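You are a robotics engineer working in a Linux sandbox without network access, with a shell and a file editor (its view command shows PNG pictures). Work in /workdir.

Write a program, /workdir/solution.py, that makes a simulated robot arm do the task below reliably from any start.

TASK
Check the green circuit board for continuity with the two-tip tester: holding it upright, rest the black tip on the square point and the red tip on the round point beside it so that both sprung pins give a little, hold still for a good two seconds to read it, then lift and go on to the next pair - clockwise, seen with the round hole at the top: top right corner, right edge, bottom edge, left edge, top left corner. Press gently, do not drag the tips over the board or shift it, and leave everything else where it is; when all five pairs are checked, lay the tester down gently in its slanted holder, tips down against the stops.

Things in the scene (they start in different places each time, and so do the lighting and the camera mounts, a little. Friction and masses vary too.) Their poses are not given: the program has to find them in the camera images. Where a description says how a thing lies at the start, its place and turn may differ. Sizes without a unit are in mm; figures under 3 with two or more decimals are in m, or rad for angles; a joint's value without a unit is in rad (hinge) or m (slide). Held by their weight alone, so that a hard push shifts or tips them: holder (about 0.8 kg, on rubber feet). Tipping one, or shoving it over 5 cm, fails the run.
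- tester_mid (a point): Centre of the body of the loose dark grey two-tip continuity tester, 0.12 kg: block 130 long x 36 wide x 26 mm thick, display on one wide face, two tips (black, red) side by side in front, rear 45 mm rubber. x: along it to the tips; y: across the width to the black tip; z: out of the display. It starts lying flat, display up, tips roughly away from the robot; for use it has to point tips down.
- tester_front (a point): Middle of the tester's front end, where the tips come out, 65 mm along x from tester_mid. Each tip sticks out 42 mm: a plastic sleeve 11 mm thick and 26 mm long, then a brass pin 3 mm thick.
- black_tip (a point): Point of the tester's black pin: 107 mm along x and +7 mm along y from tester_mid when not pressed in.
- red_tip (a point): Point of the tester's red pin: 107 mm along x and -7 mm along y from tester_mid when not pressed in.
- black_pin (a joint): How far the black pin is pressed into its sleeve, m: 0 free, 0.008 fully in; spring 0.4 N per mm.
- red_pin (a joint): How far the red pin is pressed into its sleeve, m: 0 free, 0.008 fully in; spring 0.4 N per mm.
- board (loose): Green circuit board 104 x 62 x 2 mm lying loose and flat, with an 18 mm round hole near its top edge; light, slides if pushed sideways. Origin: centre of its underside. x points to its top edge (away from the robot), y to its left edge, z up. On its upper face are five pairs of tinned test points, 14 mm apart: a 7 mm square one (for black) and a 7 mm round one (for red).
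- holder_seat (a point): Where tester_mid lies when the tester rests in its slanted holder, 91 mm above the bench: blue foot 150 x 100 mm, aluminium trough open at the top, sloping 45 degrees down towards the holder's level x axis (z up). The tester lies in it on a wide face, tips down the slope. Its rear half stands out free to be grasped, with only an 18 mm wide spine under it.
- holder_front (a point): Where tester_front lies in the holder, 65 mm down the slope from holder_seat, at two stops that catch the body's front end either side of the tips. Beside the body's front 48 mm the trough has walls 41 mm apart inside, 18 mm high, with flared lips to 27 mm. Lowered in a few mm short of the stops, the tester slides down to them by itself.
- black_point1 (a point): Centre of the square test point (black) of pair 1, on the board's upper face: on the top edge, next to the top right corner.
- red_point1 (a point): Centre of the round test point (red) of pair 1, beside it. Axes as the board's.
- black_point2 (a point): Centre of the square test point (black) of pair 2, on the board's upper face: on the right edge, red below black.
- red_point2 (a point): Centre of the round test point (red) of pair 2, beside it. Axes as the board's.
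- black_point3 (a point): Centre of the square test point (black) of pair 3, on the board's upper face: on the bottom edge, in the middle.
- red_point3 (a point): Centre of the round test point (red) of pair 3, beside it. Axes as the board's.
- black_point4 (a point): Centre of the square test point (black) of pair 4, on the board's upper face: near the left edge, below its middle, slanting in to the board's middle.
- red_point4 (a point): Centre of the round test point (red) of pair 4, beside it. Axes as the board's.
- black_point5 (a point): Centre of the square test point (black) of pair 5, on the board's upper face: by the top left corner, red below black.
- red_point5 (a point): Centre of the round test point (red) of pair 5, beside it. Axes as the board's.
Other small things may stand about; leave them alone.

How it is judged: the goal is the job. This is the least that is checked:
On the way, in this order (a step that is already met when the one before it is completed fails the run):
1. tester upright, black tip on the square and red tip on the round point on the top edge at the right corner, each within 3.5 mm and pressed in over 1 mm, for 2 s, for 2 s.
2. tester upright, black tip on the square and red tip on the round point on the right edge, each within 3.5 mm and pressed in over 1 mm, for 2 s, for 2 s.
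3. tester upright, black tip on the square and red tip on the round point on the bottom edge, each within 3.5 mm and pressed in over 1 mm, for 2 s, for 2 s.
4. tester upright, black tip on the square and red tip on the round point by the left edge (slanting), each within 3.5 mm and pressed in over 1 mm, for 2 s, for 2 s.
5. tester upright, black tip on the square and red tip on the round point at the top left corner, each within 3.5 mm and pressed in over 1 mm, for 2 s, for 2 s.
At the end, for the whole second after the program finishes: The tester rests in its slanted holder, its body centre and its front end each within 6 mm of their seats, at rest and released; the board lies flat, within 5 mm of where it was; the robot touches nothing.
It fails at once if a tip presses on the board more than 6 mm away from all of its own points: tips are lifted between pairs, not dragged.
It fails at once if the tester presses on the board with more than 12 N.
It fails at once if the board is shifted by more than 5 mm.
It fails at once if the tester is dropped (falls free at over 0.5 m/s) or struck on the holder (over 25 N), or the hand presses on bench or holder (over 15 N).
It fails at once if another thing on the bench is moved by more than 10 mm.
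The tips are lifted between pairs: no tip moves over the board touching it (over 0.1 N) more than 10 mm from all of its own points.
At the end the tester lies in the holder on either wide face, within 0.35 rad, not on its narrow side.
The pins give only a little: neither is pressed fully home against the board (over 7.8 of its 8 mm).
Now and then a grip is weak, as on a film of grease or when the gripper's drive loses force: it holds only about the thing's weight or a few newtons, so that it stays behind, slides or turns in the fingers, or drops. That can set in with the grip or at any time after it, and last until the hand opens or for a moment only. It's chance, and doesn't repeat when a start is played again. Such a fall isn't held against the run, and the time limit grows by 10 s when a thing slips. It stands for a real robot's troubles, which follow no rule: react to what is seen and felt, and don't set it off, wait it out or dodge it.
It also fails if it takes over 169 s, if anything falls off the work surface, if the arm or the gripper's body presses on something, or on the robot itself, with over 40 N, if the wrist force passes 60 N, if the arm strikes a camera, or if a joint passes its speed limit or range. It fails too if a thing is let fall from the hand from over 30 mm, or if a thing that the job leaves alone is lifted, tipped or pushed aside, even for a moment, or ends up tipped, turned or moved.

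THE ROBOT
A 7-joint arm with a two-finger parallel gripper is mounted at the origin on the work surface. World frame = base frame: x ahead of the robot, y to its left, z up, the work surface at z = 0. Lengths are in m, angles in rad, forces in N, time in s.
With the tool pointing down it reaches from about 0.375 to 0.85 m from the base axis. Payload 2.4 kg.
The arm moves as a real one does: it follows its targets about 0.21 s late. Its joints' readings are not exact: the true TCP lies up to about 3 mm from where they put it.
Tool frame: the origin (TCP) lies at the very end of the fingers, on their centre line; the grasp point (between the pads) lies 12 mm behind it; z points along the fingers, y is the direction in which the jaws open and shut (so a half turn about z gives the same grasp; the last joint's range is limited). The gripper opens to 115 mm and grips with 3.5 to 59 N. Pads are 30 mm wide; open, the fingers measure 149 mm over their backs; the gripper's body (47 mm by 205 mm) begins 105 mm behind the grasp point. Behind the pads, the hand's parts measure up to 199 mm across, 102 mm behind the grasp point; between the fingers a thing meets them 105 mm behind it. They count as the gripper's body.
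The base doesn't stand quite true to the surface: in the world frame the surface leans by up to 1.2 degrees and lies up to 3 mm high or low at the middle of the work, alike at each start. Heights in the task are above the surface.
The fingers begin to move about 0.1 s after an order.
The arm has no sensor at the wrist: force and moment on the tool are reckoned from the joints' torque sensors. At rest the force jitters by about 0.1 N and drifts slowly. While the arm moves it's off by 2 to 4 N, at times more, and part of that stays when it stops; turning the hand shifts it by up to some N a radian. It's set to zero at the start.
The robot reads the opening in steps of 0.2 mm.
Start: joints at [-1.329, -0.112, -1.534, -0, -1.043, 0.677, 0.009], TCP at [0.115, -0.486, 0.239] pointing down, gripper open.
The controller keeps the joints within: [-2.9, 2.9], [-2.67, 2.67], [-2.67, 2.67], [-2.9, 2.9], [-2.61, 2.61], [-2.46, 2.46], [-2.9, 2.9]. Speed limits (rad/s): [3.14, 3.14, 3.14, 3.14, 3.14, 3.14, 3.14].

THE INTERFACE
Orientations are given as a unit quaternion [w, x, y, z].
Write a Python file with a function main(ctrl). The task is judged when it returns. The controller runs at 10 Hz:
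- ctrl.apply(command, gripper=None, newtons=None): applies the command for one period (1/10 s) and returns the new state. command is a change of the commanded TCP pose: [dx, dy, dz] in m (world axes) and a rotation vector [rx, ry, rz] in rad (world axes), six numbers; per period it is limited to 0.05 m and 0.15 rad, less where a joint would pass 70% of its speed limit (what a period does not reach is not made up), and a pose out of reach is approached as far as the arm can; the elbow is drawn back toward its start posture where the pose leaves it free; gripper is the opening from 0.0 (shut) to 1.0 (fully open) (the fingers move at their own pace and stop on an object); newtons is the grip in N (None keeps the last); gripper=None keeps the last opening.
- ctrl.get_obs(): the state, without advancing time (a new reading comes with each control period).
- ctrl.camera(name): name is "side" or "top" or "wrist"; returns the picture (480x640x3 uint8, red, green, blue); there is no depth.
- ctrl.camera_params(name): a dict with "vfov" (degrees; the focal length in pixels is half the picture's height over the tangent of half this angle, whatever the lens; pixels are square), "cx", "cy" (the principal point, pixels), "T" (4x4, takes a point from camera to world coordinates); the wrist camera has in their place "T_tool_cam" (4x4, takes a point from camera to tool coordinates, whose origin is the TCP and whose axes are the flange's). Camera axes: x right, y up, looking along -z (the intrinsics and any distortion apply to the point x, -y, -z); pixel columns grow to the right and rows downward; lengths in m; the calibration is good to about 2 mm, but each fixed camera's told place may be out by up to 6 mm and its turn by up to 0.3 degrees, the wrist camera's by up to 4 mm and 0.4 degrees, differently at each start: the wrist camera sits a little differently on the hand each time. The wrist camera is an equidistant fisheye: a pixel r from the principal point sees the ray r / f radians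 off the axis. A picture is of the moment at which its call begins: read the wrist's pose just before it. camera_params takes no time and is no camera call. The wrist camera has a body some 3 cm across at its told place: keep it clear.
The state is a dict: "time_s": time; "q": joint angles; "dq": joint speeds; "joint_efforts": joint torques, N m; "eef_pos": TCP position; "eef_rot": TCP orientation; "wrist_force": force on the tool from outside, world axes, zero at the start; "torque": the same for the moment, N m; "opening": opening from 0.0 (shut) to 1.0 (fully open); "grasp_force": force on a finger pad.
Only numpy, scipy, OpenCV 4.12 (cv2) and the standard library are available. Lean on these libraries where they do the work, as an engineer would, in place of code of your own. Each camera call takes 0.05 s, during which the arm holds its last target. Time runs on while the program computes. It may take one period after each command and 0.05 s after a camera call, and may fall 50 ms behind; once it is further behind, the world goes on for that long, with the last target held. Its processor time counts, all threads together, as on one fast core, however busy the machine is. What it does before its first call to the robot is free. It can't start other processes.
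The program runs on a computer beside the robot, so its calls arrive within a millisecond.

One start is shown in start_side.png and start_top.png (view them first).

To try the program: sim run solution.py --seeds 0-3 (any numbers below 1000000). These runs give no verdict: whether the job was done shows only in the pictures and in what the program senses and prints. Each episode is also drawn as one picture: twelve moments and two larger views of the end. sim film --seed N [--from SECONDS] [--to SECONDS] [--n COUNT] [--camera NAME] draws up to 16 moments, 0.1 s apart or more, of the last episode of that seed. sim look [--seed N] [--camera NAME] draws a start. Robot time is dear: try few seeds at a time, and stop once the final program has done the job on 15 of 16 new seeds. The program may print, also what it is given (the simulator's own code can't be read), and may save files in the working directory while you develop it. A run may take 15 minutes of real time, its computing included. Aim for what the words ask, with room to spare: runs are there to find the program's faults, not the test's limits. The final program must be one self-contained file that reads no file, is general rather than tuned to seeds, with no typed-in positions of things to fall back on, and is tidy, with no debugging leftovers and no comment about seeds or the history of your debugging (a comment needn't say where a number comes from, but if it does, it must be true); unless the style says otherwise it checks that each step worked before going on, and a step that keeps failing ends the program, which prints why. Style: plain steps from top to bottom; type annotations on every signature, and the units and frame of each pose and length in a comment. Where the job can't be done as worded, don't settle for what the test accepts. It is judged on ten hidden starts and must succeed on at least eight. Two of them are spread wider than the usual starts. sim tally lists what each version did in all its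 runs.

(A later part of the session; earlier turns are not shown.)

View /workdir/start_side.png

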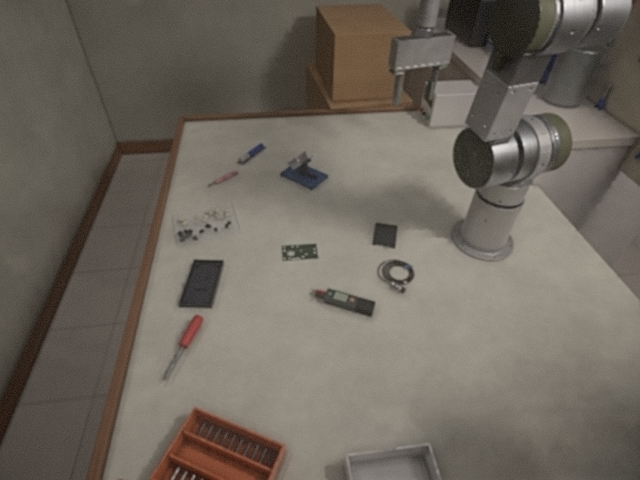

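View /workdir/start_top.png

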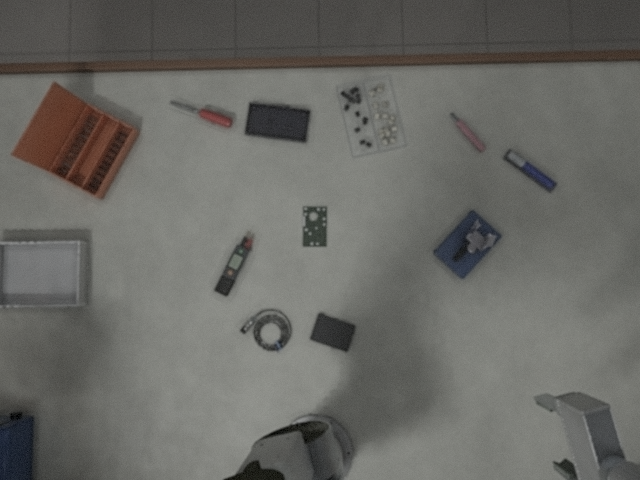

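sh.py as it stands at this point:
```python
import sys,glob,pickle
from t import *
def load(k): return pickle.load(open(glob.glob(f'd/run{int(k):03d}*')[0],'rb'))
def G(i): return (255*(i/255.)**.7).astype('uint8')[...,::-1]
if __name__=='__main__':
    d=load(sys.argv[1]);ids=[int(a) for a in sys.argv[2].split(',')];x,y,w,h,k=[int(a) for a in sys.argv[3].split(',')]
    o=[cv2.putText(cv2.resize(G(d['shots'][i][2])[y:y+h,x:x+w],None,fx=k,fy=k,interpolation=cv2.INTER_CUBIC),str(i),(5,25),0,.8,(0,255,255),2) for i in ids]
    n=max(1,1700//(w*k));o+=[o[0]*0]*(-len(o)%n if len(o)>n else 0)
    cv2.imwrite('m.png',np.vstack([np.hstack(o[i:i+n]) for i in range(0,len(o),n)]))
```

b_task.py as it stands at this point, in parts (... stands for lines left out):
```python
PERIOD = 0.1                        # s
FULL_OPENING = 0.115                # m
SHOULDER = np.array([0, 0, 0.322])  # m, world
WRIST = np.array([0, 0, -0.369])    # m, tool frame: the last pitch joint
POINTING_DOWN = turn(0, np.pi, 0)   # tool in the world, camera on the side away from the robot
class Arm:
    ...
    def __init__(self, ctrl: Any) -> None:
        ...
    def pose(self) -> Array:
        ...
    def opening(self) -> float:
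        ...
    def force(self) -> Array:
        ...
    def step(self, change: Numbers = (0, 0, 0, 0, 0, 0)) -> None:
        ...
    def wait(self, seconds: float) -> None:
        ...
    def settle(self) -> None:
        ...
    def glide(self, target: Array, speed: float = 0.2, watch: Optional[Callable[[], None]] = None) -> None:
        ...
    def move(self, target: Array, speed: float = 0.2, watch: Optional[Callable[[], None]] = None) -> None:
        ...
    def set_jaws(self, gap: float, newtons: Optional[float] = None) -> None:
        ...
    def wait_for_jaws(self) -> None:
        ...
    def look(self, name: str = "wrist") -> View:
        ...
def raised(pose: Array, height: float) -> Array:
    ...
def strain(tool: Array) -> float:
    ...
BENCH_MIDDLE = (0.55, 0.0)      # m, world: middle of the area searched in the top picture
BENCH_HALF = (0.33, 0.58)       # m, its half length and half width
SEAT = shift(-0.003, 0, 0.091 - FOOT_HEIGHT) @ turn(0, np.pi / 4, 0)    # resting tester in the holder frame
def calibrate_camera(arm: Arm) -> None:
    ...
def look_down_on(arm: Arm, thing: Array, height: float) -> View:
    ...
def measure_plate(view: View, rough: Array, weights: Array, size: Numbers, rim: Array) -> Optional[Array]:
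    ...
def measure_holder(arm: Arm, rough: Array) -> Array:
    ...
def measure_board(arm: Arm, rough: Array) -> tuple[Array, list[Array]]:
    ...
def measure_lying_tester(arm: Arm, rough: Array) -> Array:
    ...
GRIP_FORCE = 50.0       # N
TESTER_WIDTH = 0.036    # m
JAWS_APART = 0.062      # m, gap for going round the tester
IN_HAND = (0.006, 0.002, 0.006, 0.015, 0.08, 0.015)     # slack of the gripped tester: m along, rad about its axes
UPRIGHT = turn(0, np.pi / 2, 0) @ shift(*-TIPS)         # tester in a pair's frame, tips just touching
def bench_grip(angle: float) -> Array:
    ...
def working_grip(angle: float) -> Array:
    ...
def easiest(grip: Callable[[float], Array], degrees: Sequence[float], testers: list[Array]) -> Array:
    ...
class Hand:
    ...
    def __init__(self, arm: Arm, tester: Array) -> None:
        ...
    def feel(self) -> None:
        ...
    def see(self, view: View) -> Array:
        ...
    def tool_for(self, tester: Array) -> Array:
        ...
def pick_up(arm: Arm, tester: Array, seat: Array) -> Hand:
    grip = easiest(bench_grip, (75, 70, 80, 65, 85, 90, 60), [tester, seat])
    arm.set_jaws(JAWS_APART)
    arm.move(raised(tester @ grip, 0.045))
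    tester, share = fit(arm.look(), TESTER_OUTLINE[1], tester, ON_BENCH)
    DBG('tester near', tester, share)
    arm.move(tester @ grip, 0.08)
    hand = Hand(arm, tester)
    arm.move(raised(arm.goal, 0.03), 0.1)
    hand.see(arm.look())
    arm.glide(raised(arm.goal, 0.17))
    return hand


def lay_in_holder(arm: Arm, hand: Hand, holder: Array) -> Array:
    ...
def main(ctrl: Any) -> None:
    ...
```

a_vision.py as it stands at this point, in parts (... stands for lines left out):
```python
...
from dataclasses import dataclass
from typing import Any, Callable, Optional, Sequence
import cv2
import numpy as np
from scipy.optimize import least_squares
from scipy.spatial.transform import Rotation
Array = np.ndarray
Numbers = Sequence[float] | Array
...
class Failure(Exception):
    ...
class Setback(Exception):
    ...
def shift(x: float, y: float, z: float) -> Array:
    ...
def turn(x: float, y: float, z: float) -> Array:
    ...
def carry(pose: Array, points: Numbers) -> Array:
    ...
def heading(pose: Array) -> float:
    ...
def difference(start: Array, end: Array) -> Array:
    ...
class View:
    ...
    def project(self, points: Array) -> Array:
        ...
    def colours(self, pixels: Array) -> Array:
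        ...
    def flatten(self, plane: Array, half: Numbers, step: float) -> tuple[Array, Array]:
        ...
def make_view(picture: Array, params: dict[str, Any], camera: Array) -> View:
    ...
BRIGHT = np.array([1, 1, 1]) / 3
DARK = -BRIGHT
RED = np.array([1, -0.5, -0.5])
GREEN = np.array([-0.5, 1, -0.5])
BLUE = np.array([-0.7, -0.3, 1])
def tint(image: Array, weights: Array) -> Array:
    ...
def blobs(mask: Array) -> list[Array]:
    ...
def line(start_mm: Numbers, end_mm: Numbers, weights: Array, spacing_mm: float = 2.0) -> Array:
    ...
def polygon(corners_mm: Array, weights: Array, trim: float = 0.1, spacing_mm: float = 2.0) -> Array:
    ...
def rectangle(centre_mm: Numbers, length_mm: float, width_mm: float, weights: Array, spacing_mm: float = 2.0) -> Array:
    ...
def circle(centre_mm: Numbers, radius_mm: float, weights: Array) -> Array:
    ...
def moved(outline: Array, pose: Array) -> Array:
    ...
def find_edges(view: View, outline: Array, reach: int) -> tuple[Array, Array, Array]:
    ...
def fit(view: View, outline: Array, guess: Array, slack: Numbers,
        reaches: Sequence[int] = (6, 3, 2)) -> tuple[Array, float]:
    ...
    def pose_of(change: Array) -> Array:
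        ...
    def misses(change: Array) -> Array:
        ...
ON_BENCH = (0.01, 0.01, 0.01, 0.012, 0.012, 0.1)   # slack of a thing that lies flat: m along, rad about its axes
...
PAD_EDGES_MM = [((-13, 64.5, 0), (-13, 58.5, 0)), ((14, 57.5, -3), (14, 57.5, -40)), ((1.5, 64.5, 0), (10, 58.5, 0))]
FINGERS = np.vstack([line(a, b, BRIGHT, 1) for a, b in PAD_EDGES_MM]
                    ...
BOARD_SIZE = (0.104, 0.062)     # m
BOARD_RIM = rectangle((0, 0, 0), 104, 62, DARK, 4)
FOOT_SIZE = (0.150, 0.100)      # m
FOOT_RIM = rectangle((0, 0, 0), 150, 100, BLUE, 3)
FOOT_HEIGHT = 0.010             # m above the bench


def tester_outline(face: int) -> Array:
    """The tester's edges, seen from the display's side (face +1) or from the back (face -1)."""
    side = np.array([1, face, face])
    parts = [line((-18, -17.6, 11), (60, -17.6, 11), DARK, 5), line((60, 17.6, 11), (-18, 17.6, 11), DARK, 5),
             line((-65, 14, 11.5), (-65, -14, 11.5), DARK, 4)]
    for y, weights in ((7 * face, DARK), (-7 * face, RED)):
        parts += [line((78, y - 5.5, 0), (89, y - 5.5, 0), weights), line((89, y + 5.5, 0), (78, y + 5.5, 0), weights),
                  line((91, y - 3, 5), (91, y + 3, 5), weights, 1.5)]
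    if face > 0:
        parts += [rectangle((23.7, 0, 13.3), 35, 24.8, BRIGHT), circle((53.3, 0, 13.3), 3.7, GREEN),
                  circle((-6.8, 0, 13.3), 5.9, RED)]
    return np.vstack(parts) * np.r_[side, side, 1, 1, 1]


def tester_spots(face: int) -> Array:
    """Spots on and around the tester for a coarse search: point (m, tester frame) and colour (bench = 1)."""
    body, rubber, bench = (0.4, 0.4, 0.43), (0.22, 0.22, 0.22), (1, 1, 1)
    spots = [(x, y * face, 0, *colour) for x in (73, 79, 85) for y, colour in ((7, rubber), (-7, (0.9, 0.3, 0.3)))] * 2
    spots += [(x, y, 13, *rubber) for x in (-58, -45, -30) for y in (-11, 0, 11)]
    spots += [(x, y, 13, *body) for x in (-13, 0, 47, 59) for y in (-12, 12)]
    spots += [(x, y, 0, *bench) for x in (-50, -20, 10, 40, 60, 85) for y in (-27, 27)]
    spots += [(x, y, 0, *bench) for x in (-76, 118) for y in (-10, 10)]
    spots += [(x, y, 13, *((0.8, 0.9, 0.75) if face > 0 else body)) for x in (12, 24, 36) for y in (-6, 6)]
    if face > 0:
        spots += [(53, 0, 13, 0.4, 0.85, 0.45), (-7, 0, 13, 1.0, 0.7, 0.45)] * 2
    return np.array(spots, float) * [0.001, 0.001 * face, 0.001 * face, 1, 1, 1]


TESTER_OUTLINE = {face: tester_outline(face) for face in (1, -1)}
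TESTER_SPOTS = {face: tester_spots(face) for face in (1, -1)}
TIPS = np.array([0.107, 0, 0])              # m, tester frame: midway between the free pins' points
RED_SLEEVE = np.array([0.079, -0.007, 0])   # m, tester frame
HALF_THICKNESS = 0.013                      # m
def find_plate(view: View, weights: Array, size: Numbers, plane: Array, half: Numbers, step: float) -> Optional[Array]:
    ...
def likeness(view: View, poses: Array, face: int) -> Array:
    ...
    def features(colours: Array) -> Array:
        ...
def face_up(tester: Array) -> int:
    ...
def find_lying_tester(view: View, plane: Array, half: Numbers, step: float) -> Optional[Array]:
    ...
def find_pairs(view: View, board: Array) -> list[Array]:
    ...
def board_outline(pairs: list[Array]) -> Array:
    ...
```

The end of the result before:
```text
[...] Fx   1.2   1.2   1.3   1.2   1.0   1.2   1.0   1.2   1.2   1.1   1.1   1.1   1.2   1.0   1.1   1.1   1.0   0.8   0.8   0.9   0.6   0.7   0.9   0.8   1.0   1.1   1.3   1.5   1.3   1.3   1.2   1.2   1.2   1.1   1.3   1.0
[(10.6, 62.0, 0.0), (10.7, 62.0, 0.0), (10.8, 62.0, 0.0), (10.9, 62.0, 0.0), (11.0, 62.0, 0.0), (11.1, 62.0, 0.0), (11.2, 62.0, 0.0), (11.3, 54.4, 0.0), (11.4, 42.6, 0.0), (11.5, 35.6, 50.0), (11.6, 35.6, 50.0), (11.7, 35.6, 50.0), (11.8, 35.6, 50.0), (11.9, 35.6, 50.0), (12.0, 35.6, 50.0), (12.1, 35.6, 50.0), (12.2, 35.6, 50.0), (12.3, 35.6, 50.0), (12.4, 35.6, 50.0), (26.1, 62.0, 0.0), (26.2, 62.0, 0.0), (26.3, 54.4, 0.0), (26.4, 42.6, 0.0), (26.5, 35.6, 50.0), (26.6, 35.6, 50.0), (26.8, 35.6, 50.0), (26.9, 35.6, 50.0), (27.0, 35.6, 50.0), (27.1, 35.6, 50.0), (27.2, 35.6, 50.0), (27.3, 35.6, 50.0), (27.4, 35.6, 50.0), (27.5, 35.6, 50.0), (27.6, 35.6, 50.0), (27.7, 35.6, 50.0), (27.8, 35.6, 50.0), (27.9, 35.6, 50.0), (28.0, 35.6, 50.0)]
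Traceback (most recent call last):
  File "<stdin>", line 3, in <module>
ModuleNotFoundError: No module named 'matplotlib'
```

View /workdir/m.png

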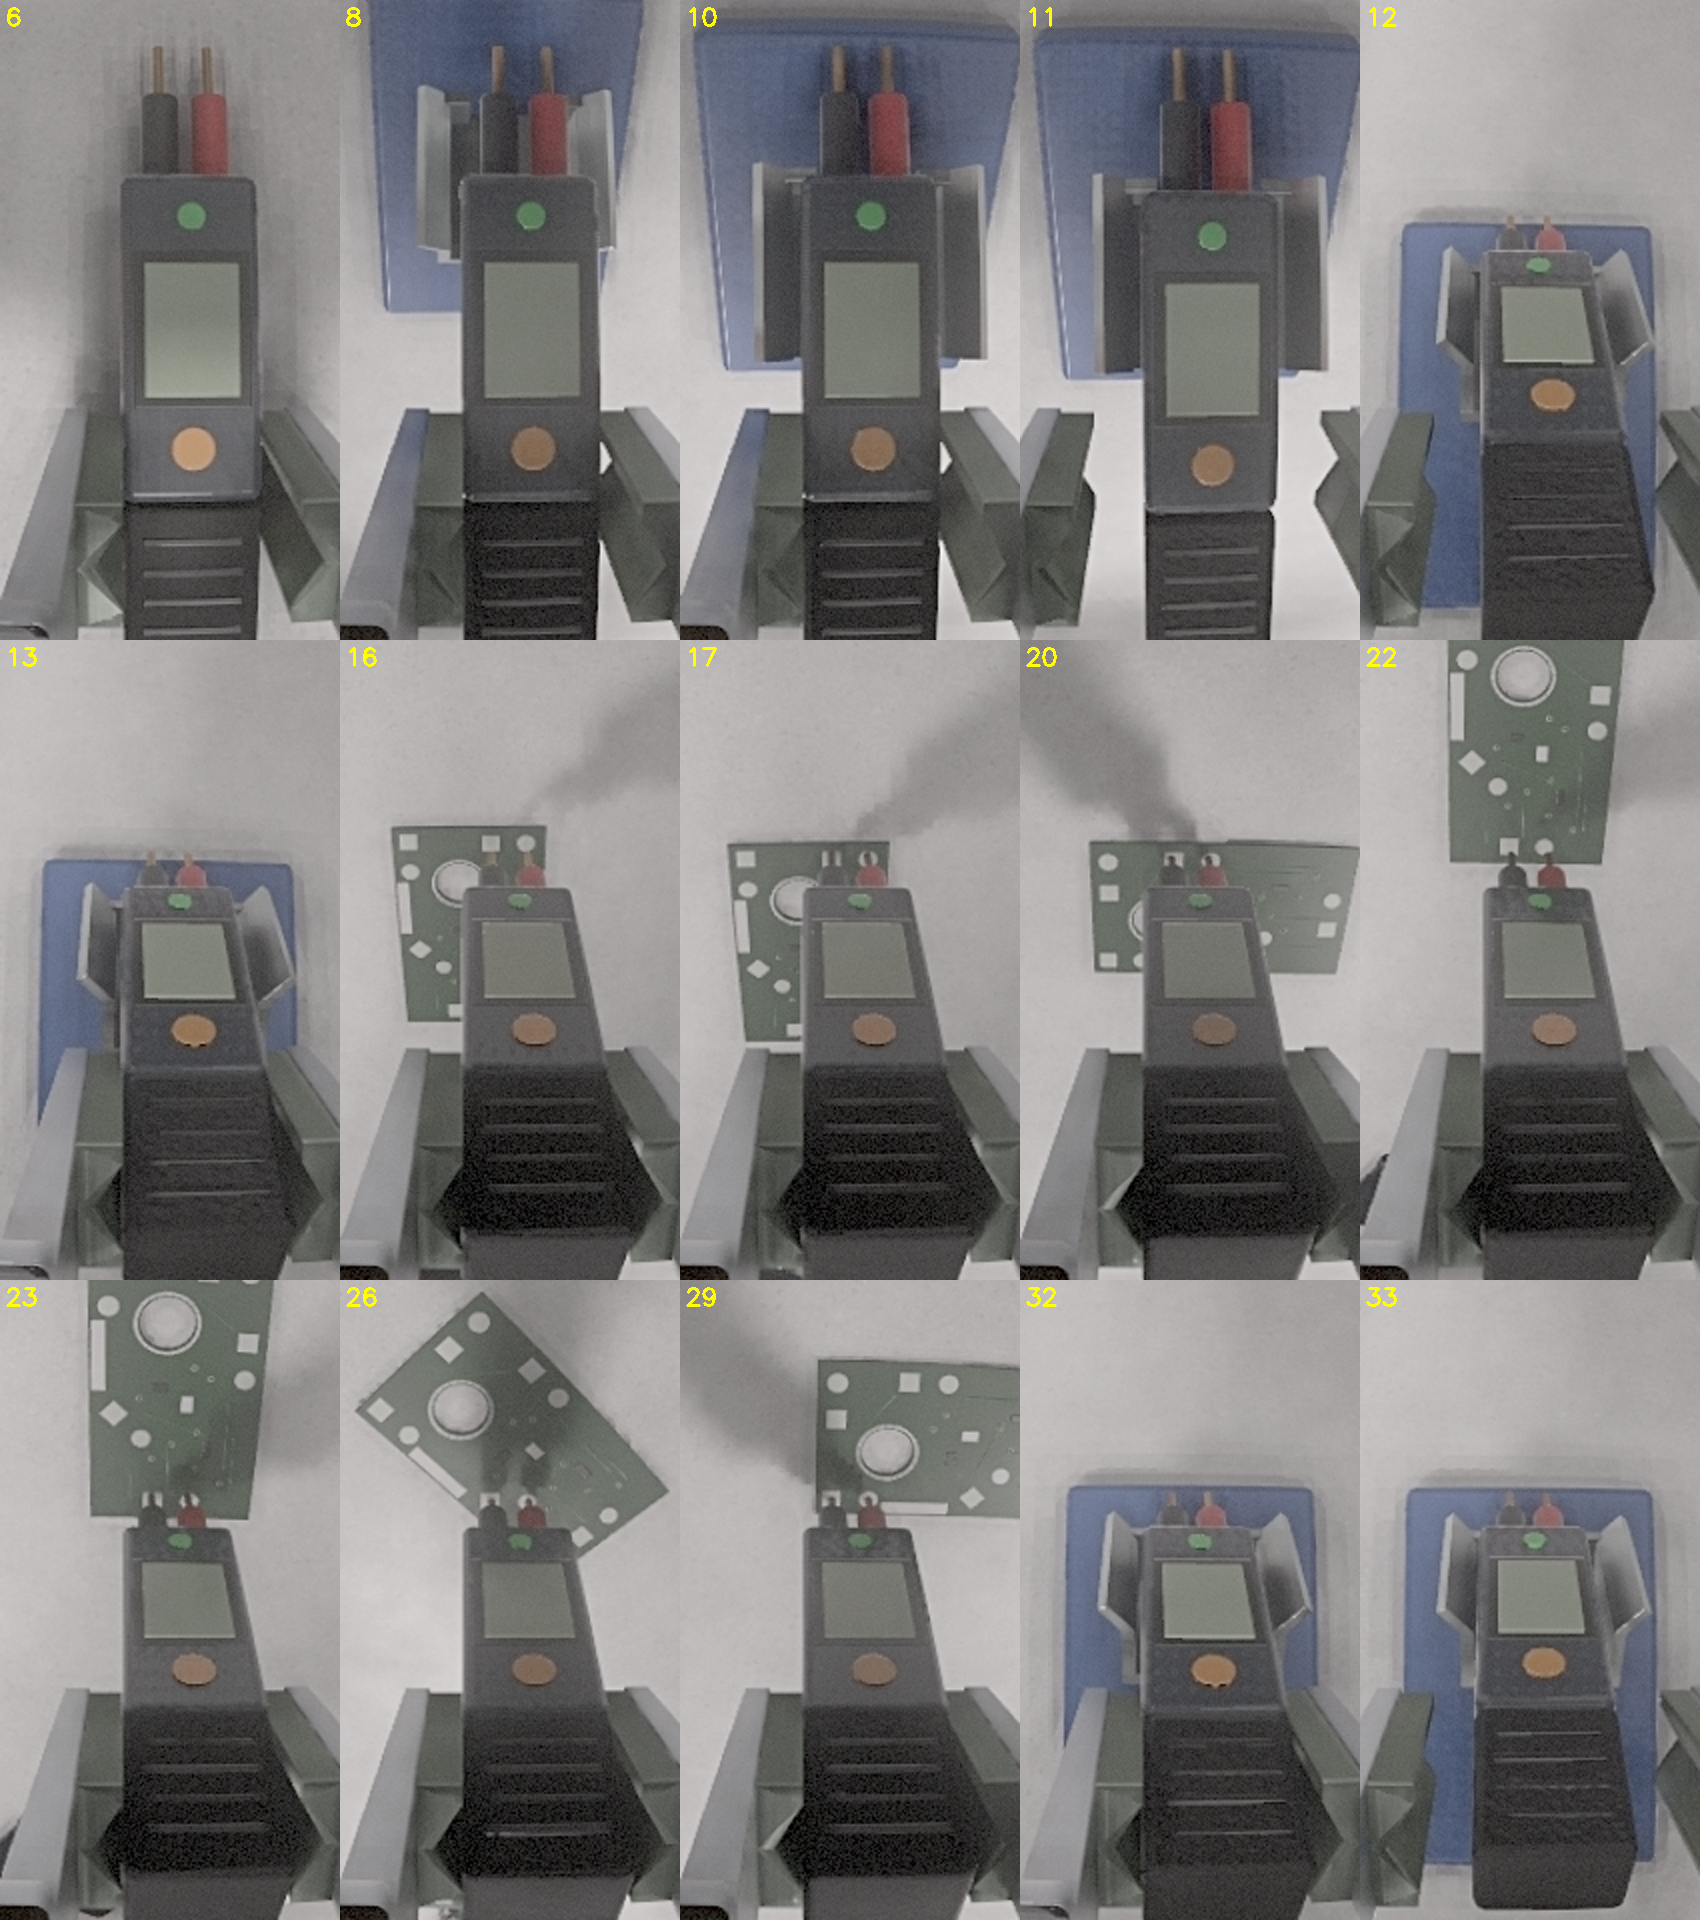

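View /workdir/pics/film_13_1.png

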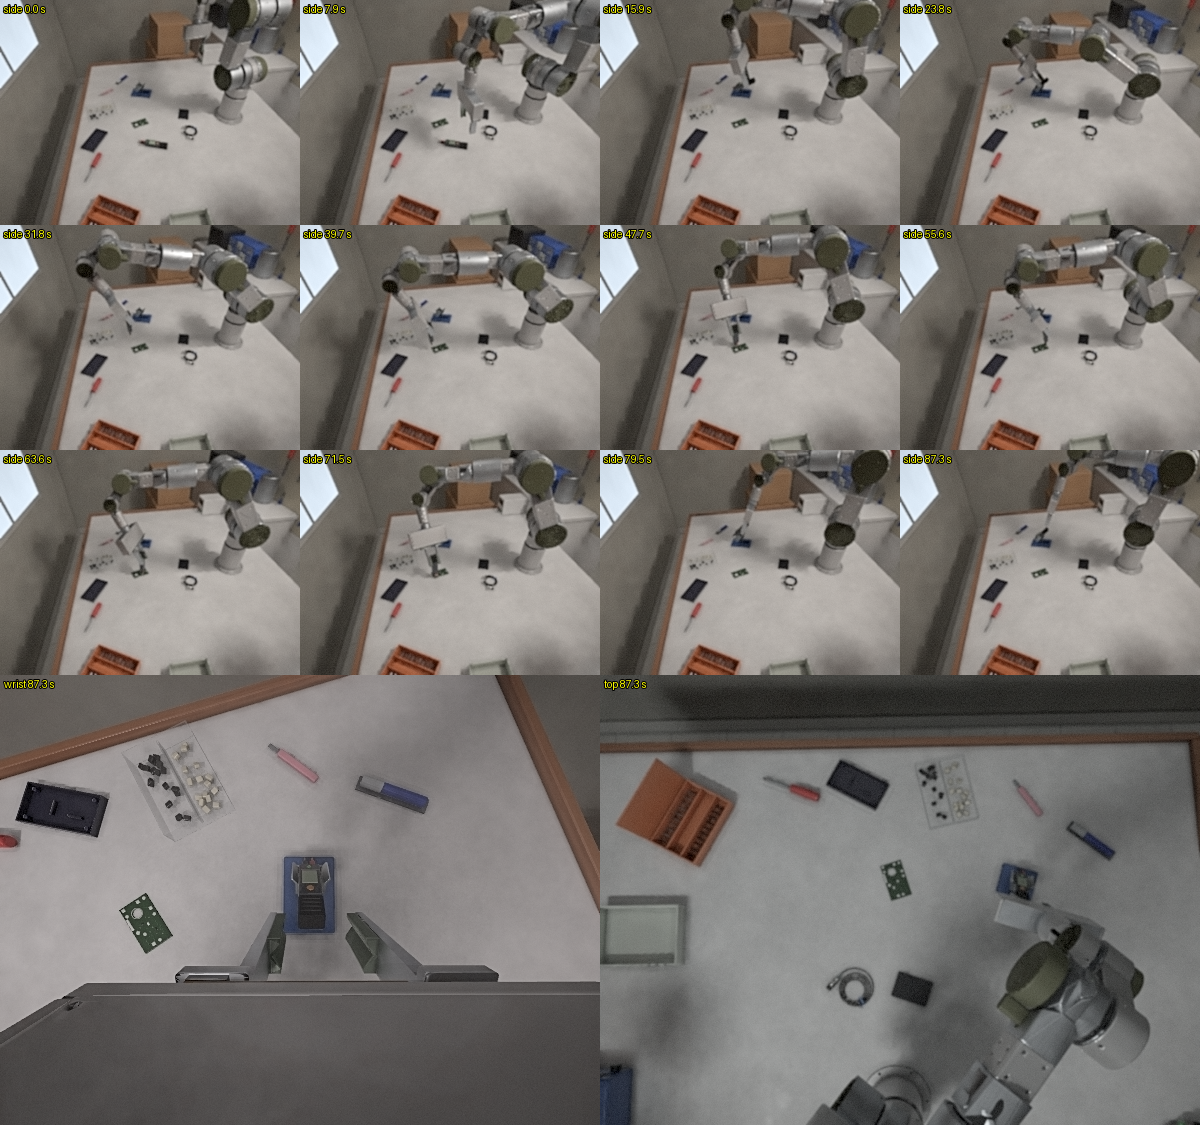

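```bash
cd /workdir; cat > e.py <<'E'
from sh import *
def views(d):
    p=d['par']['wrist'];o,_,im=d['shots'][0];v=make_view(im,p,p['T_tool_cam']);T,s=fit(v,FINGERS,np.eye(4),[.004]*3+[1e-6]*3,(12,6,2))
    C=np.linalg.inv(T)@p['T_tool_cam'];return [make_view(im,p,C) if n=='wrist' else None for o,n,im in d['shots']],[tool(s[0]) for s in d['shots']]
if __name__=='__main__':
    d=load(0);W,TL=views(d);out=[]
    for t,n,T,a,i in d['dbg']:
        if n=='held' and i in(13,26,6):
            out.append(draw(W[i],TESTER_OUTLINE[1],T,7)[(150 if i>6 else 70)*7:,310*7:400*7][:1050])
    cv2.imwrite('m2.png',np.hstack(out))
E
python3 e.py; python3 sh.py 0 9,10,11 280,70,140,190,4
```

View /workdir/m2.png

View /workdir/m.png

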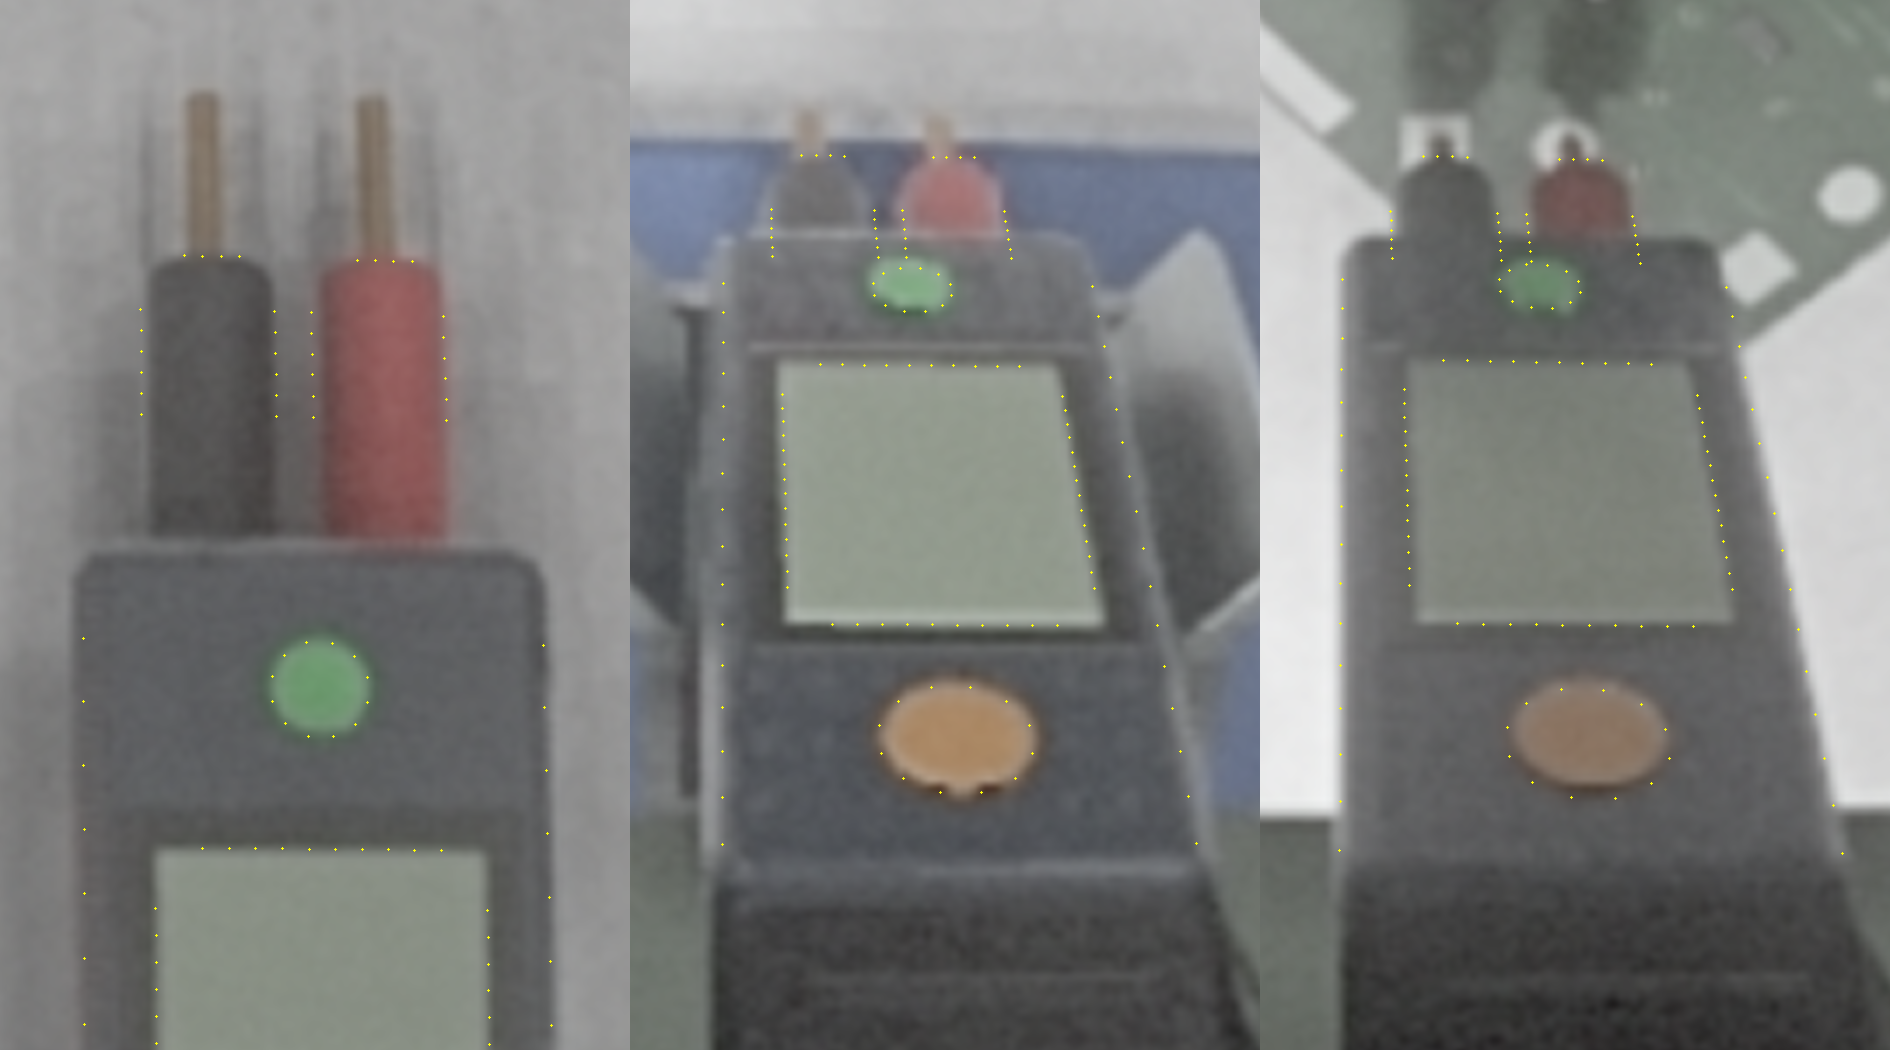

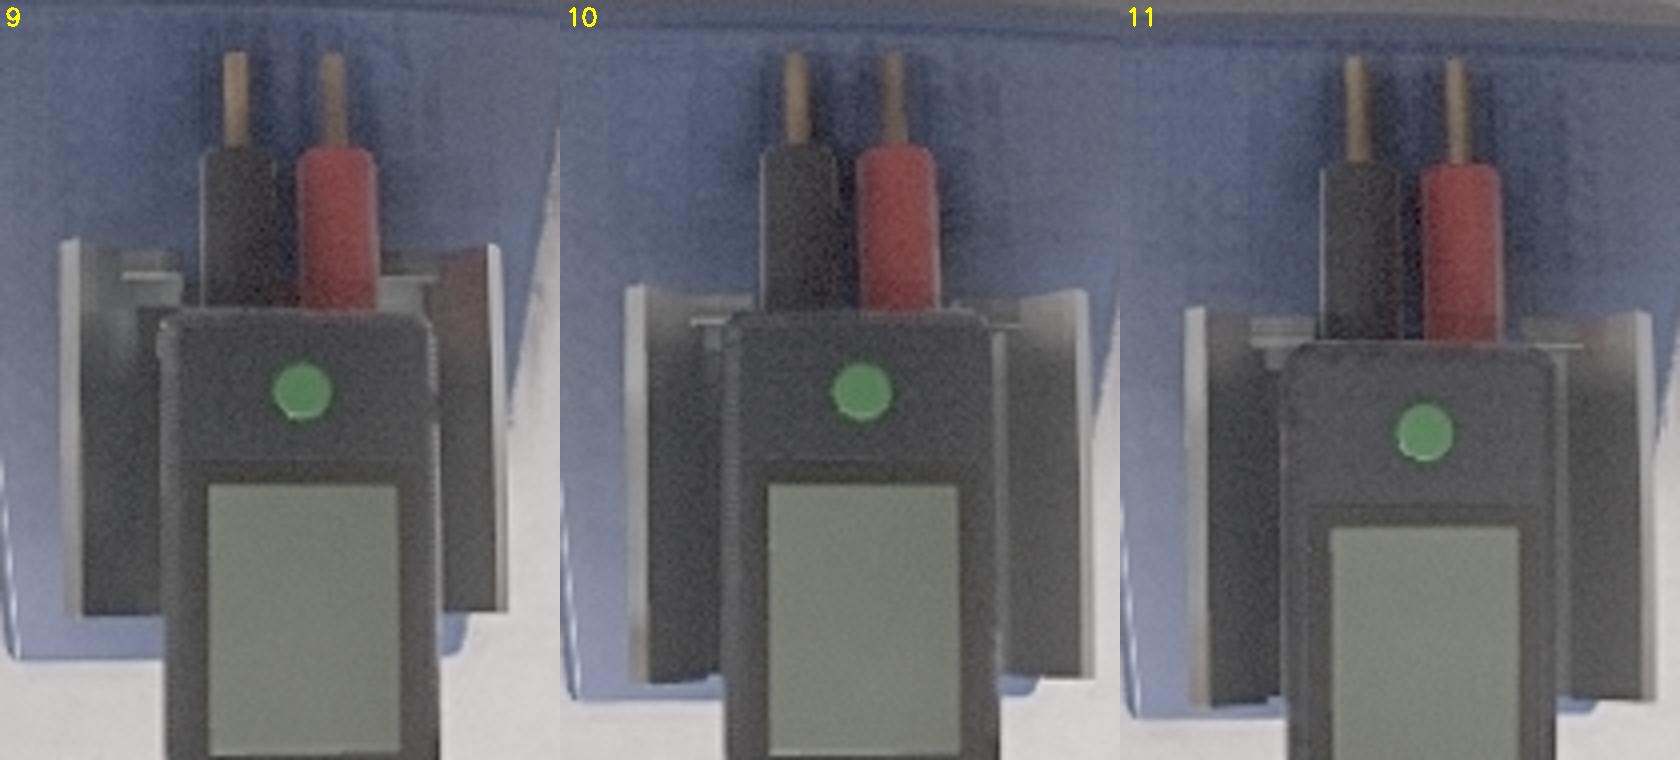

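```bash
cd /workdir; cat > cal.py <<'E'
from e import *
d=load(0);W,TL=views(d)
H={i:T for t,n,T,a,i in d['dbg'] if n=='held'}
Tw=[T for t,n,T,a,i in d['dbg'] if n=='tester near'][0]
names='dx0 dx1 dw dz lx lz lr bx bz br sr sx'.split()
p0=np.array([6.2,41.2,12.4,13.5,53.3,13.5,3.7,-6.8,13.5,5.9,5.5,91])
BR=np.array([1,0,-1.])
def L(a,b,w,n): return line(a,b,w,np.linalg.norm(np.subtract(a,b))/n)
def model(p,top):
    dx0,dx1,dw,dz,lx,lz,lr,bx,bz,br,sr,sx=p
    P=[L((dx1-2,dw,dz),(dx0+2,dw,dz),BRIGHT,14),L((dx0+2,-dw,dz),(dx1-2,-dw,dz),BRIGHT,14),L((dx1,2-dw,dz),(dx1,dw-2,dz),BRIGHT,10),L((dx0,dw-2,dz),(dx0,2-dw,dz),BRIGHT,10),circle((lx,0,lz),lr,GREEN),circle((bx,0,bz),br,RED)]
    P+=[L((sx,-7+sr*np.sin(a-.1),sr*np.cos(a-.1)),(sx,-7+sr*np.sin(a+.1),sr*np.cos(a+.1)),RED,1) for a in(-.6,-.3,0,.3,.6)]
    if top:
        for y in(7,-7): P+=[L((95,y-1.5,0),(105,y-1.5,0),BR,5),L((105,y+1.5,0),(95,y+1.5,0),BR,5),L((107,y-.6,1.3),(107,y+.6,1.3),BR,2)]
    if top==2: P+=[L((-65,14,11.5),(-65,-14,11.5),DARK,8)]
    return np.vstack(P)
sh=[(4,2,0),(5,2,1),(6,1,2),(7,1,2),(8,1,2),(9,1,2)]+[(i,0,3) for i in range(13,33)]
base=[np.linalg.inv(TL[4])@Tw,np.linalg.inv(TL[5])@Tw,H[6],H[29]]
def ps(x,k): return base[k]@shift(*x[12+6*k:15+6*k]/1e3)@turn(*x[15+6*k:18+6*k]/100)
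x=np.r_[p0,np.zeros(24)]
for it in range(3):
    E=[find_edges(W[i],moved(model(x[:12],top),ps(x,k)),2) for i,top,k in sh]
    def f(x,raw=False):
        M=[model(x[:12],t) for t in range(3)]
        r=[((W[i].project(carry(ps(x,k),M[top][:,:3]))-e[0])*e[1]).sum(1) for (i,top,k),e in zip(sh,E)]
        if raw: return r
        tip=(carry(ps(x,3),TIPS)-carry(H[29],TIPS))*1e3
        return np.concatenate([a/.2*(1 if s[1] else .5) for a,s in zip(r,sh)]+[(x[:12]-p0)/3,tip[2:]*5,difference(TL[4]@ps(x,0),TL[5]@ps(x,1))*[500,500,500,200,200,200],x[12:]/20])
    x=least_squares(f,x,loss='soft_l1').x
    print(dict(zip(names,x[:12].round(2).tolist())))
for k,i in((0,4),(1,5),(2,6)): print(S(TL[i]@ps(x,k)),S(ps(x,k)))
print(S(ps(x,3)),S(H[29]))
np.set_printoptions(precision=2,linewidth=200)
for r,s in zip(f(x,True),sh): print(s[0],np.array([a.mean() for a in np.split(r,[14,28,38,48,60,72,77]) if len(a)]))
E
python3 cal.py
```

```text
{'dx0': 8.13, 'dx1': 42.43, 'dw': 12.12, 'dz': 13.25, 'lx': 54.6, 'lz': 13.19, 'lr': 3.53, 'bx': -4.99, 'bz': 13.79, 'br': 5.5, 'sr': 4.32, 'sx': 91.53}
{'dx0': 7.83, 'dx1': 42.02, 'dw': 12.07, 'dz': 13.47, 'lx': 54.19, 'lz': 13.38, 'lr': 3.51, 'bx': -5.23, 'bz': 14.1, 'br': 5.4, 'sr': 4.13, 'sx': 91.46}
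{'dx0': 7.89, 'dx1': 42.09, 'dw': 12.08, 'dz': 13.41, 'lx': 54.27, 'lz': 13.31, 'lr': 3.52, 'bx': -5.18, 'bz': 14.09, 'br': 5.41, 'sr': 4.11, 'sx': 91.47}
[517.4 185.4  11.6   0.7  -1.8 -20.4] [ -62.4    7.5  138.7 -179.3    1.7 -149.4]
[517.1 186.1  12.7   0.6  -1.6 -20.3] [   1.2   -0.1   43.7 -179.6  -12.9  179.9]
[517.  186.3  13.6   0.9  -1.3 -20.3] [  -9.7   -0.2   -0.8 -179.2  -13.1  179.6]
[ -12.5   -0.3   -1.5 -179.4  -61.7  179.6] [ -13.7   -0.    -2.  -178.6  -62.8  179.7]
4 [-0.03 -0.01 -0.   -0.01 -0.26 -0.17  0.07  0.41]
5 [ 0.04 -0.02 -0.01 -0.1  -0.14  0.05 -0.06  0.2 ]
6 [-0.12  0.01 -0.08  0.08 -0.09  0.07 -0.22 -0.02]
7 [-0.11 -0.03 -0.09  0.09 -0.06  0.04 -0.23 -0.05]
8 [ 0.13 -0.1   0.07 -0.07  0.09  0.16  0.22  0.15]
9 [ 0.12 -0.08  0.1  -0.08  0.02  0.12  0.17  0.12]
13 [ 0.16 -0.15 -0.51  0.34  0.19  0.04 -0.25]
14 [ 0.16 -0.18 -0.55  0.34  0.15  0.15 -0.26]
15 [ 0.03  0.04  0.28 -0.02  0.06 -0.06  0.2 ]
16 [ 0.02  0.03  0.29  0.01  0.07 -0.07  0.12]
17 [ 0.05  0.06  0.28 -0.    0.09 -0.12 -0.07]
18 [-0.08  0.19  0.35 -0.25  0.04 -0.17  0.16]
19 [-0.09  0.17  0.34 -0.17  0.   -0.04  0.27]
20 [-0.03  0.15  0.36 -0.22  0.12 -0.16  0.05]
21 [ 0.06  0.   -0.05 -0.02  0.17 -0.08 -0.08]
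22 [ 0.03 -0.   -0.05 -0.02  0.1  -0.06 -0.16]
23 [ 0.06 -0.   -0.06 -0.01  0.16 -0.08 -0.16]
24 [-0.07  0.07  0.08 -0.05  0.22 -0.14  0.03]
25 [-0.04  0.08 -0.06 -0.07  0.2  -0.08  0.08]
26 [-0.06  0.05 -0.18 -0.07  0.17 -0.    0.02]
27 [-0.09  0.18  0.38 -0.21  0.11  0.03  0.03]
28 [-0.07  0.16  0.29 -0.15  0.03 -0.07  0.18]
29 [-0.04  0.11  0.03 -0.18  0.08 -0.02 -0.12]
30 [ 0.17 -0.15 -0.54  0.34  0.18  0.11 -0.25]
31 [ 0.17 -0.14 -0.55  0.35  0.24  0.04 -0.09]
32 [ 0.21 -0.15 -0.59  0.36  0.25  0.12  0.09]
```

```bash
cd /workdir; python3 - <<'E'
s=open('a_vision.py').read()
a=s.index('def tester_outline');b=s.index('def tester_spots')
s=s[:a]+'''# The display, the lamp, the button and the end of the red sleeve: sharp from all the angles used, on any background.
TESTER_MARKS = np.vstack([rectangle((25, 0, 13.4), 34, 24.1, BRIGHT), circle((54.2, 0, 13.4), 3.5, GREEN),
                          circle((-5.1, 0, 14.1), 5.45, RED), line((91, -9.5, 4.1), (91, -4.5, 4.1), RED, 1)])


def tester_outline(face: int) -> Array:
    return TESTER_MARKS


'''+s[b:]
open('a_vision.py','w').write(s)
E
cat > e2.py <<'E'
from e import *
d=load(sys.argv[1]);W,TL=views(d)
Hs=[(T,i) for t,n,T,a,i in d['dbg'] if n=='holder'];H0=Hs[0][0]
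def S(T): return np.r_[T[:3,3]*1e3,Rotation.from_matrix(T[:3,:3]).as_rotvec(degrees=True)].round(1)
for t,n,T,a,i in d['dbg']:
    if n=='held': G_,s=fit(W[i],TESTER_MARKS,T,(.01,.002,.01,.015,.1,.015),(6,3,2,2));print(i,n,S(G_),round(s,2),S(np.linalg.inv(H0)@TL[i]@G_) if i in(9,10,13,31,32) else '')
    if n=='seated': G_,s=fit(W[i],TESTER_MARKS,np.linalg.inv(TL[i])@H0@T,(.01,.002,.01,.015,.1,.015),(6,3,2,2));print(i,n,S(np.linalg.inv(H0)@TL[i]@G_),round(s,2))
    if n.startswith('tester'): G_,s=fit(W[i],TESTER_MARKS,np.linalg.inv(TL[i])@T,ON_BENCH,(6,3,2,2));print(i,n,S(TL[i]@G_),round(s,2))
for i in (2,8,9,10,11,12,13,14,30,31,32,33):
    G_,s=fit(W[i],FOOT_RIM,np.linalg.inv(TL[i])@H0,ON_BENCH);print(i,S(TL[i]@G_),s)
E
python3 e2.py 0
```

```text
4 tester [517.4 185.3  12.5  -0.1  -2.3 -20.3] 1.0
5 tester near [517.  186.2  13.7   0.1  -1.5 -20.2] 1.0
6 held [  -9.8    0.1   -1.4   -0.3 -167.     2.9] 1.0 
7 held [  -9.8    0.2   -1.3   -0.3 -167.1    3.2] 1.0 
8 held [  -9.8    0.    -1.1   -0.4 -167.3    1.8] 1.0 
9 held [  -9.9   -0.2   -1.2   -0.6 -167.2    0.4] 1.0 [  1.2   0.3 101.1  -0.9  48.2   0.1]
10 held [  -9.9   -0.3   -1.4   -0.8 -167.5    0.1] 1.0 [ 0.6  1.3 88.6 -1.1 48.2  0.4]
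11 seated [-4.5  1.4 84.5  1.7 41.2 -0.4] 1.0
12 seated [-4.6  1.  85.   0.1 42.6 -0.3] 1.0
13 held [ -12.5   -0.2   -2.5    0.1 -118.     0.5] 1.0 [-4.5  0.8 84.5 -0.6 42.7  0. ]
14 held [ -12.4   -0.2   -2.3    0.  -118.1    0.4] 1.0 
15 held [ -12.6   -0.4   -2.    -0.3 -118.4    0. ] 0.99 
16 held [ -12.6   -0.4   -2.1   -0.3 -118.3   -0.1] 1.0 
17 held [ -12.7   -0.3   -2.5   -0.1 -118.2    0.2] 1.0 
18 held [ -12.6   -0.5   -2.1   -0.4 -118.3   -0.1] 0.97 
19 held [ -12.6   -0.4   -2.    -0.2 -118.4   -0.1] 1.0 
20 held [ -12.7   -0.2   -2.5    0.2 -118.2    0.7] 1.0 
21 held [ -12.6   -0.2   -2.3    0.2 -118.2    0.6] 1.0 
22 held [ -12.6   -0.2   -2.4    0.2 -118.2    0.7] 1.0 
23 held [ -12.7   -0.1   -2.6    0.3 -118.1    0.9] 1.0 
24 held [ -12.5   -0.3   -1.7    0.2 -118.4    0.7] 1.0 
25 held [ -12.5   -0.4   -1.8   -0.  -118.3    0.3] 1.0 
26 held [ -12.5   -0.3   -1.9    0.1 -118.1    0.5] 1.0 
27 held [ -12.7   -0.3   -2.5    0.1 -118.3    0.5] 1.0 
28 held [ -12.6   -0.4   -2.2   -0.2 -118.4    0.4] 0.97 
29 held [ -12.7   -0.2   -2.7    0.2 -118.1    1.1] 0.96 
30 held [ -12.4   -0.2   -2.4    0.  -118.1    0.5] 1.0 
31 held [ -12.4   -0.3   -2.2   -0.1 -118.1    0.2] 1.0 [ -7.5   0.4 103.8   0.4  45.1   0.4]
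32 held [ -12.4   -0.3   -2.3   -0.2 -118.1    0.1] 1.0 [-7.8  0.3 90.5  0.3 45.1  0.5]
33 seated [-4.8  1.5 82.8 -1.  45.   0.1] 0.97
2 [ 546.2 -340.1    2.6    0.7   -0.9  -17.5] 1.0
8 [ 546.6 -339.5    4.3    0.6    1.9  -17.6] 0.6865671641791045
9 [ 547.1 -339.7    5.1    1.     2.   -17.6] 0.6119402985074627
10 [ 547.4 -340.     5.6    1.7    1.7  -17.5] 0.5447761194029851
11 [ 547.6 -340.     5.9    1.4    2.2  -17.4] 0.5223880597014925
12 [ 546.1 -340.6    3.3    1.2   -0.4  -17.3] 0.6044776119402985
13 [ 546.3 -340.4    2.9    0.1   -0.5  -17.5] 0.4552238805970149
14 [ 545.9 -340.4    2.8    0.2   -0.5  -17.6] 0.417910447761194
30 [ 547.1 -340.6    3.9   -1.1    3.   -17.6] 0.47761194029850745
31 [ 546.4 -340.4    3.1    0.2    0.4  -17.7] 0.5298507462686567
32 [ 546.2 -340.3    2.8    0.2   -0.4  -17.4] 0.5298507462686567
33 [ 546.1 -340.3    3.1    0.4   -0.3  -17.6] 0.664179104477612
```

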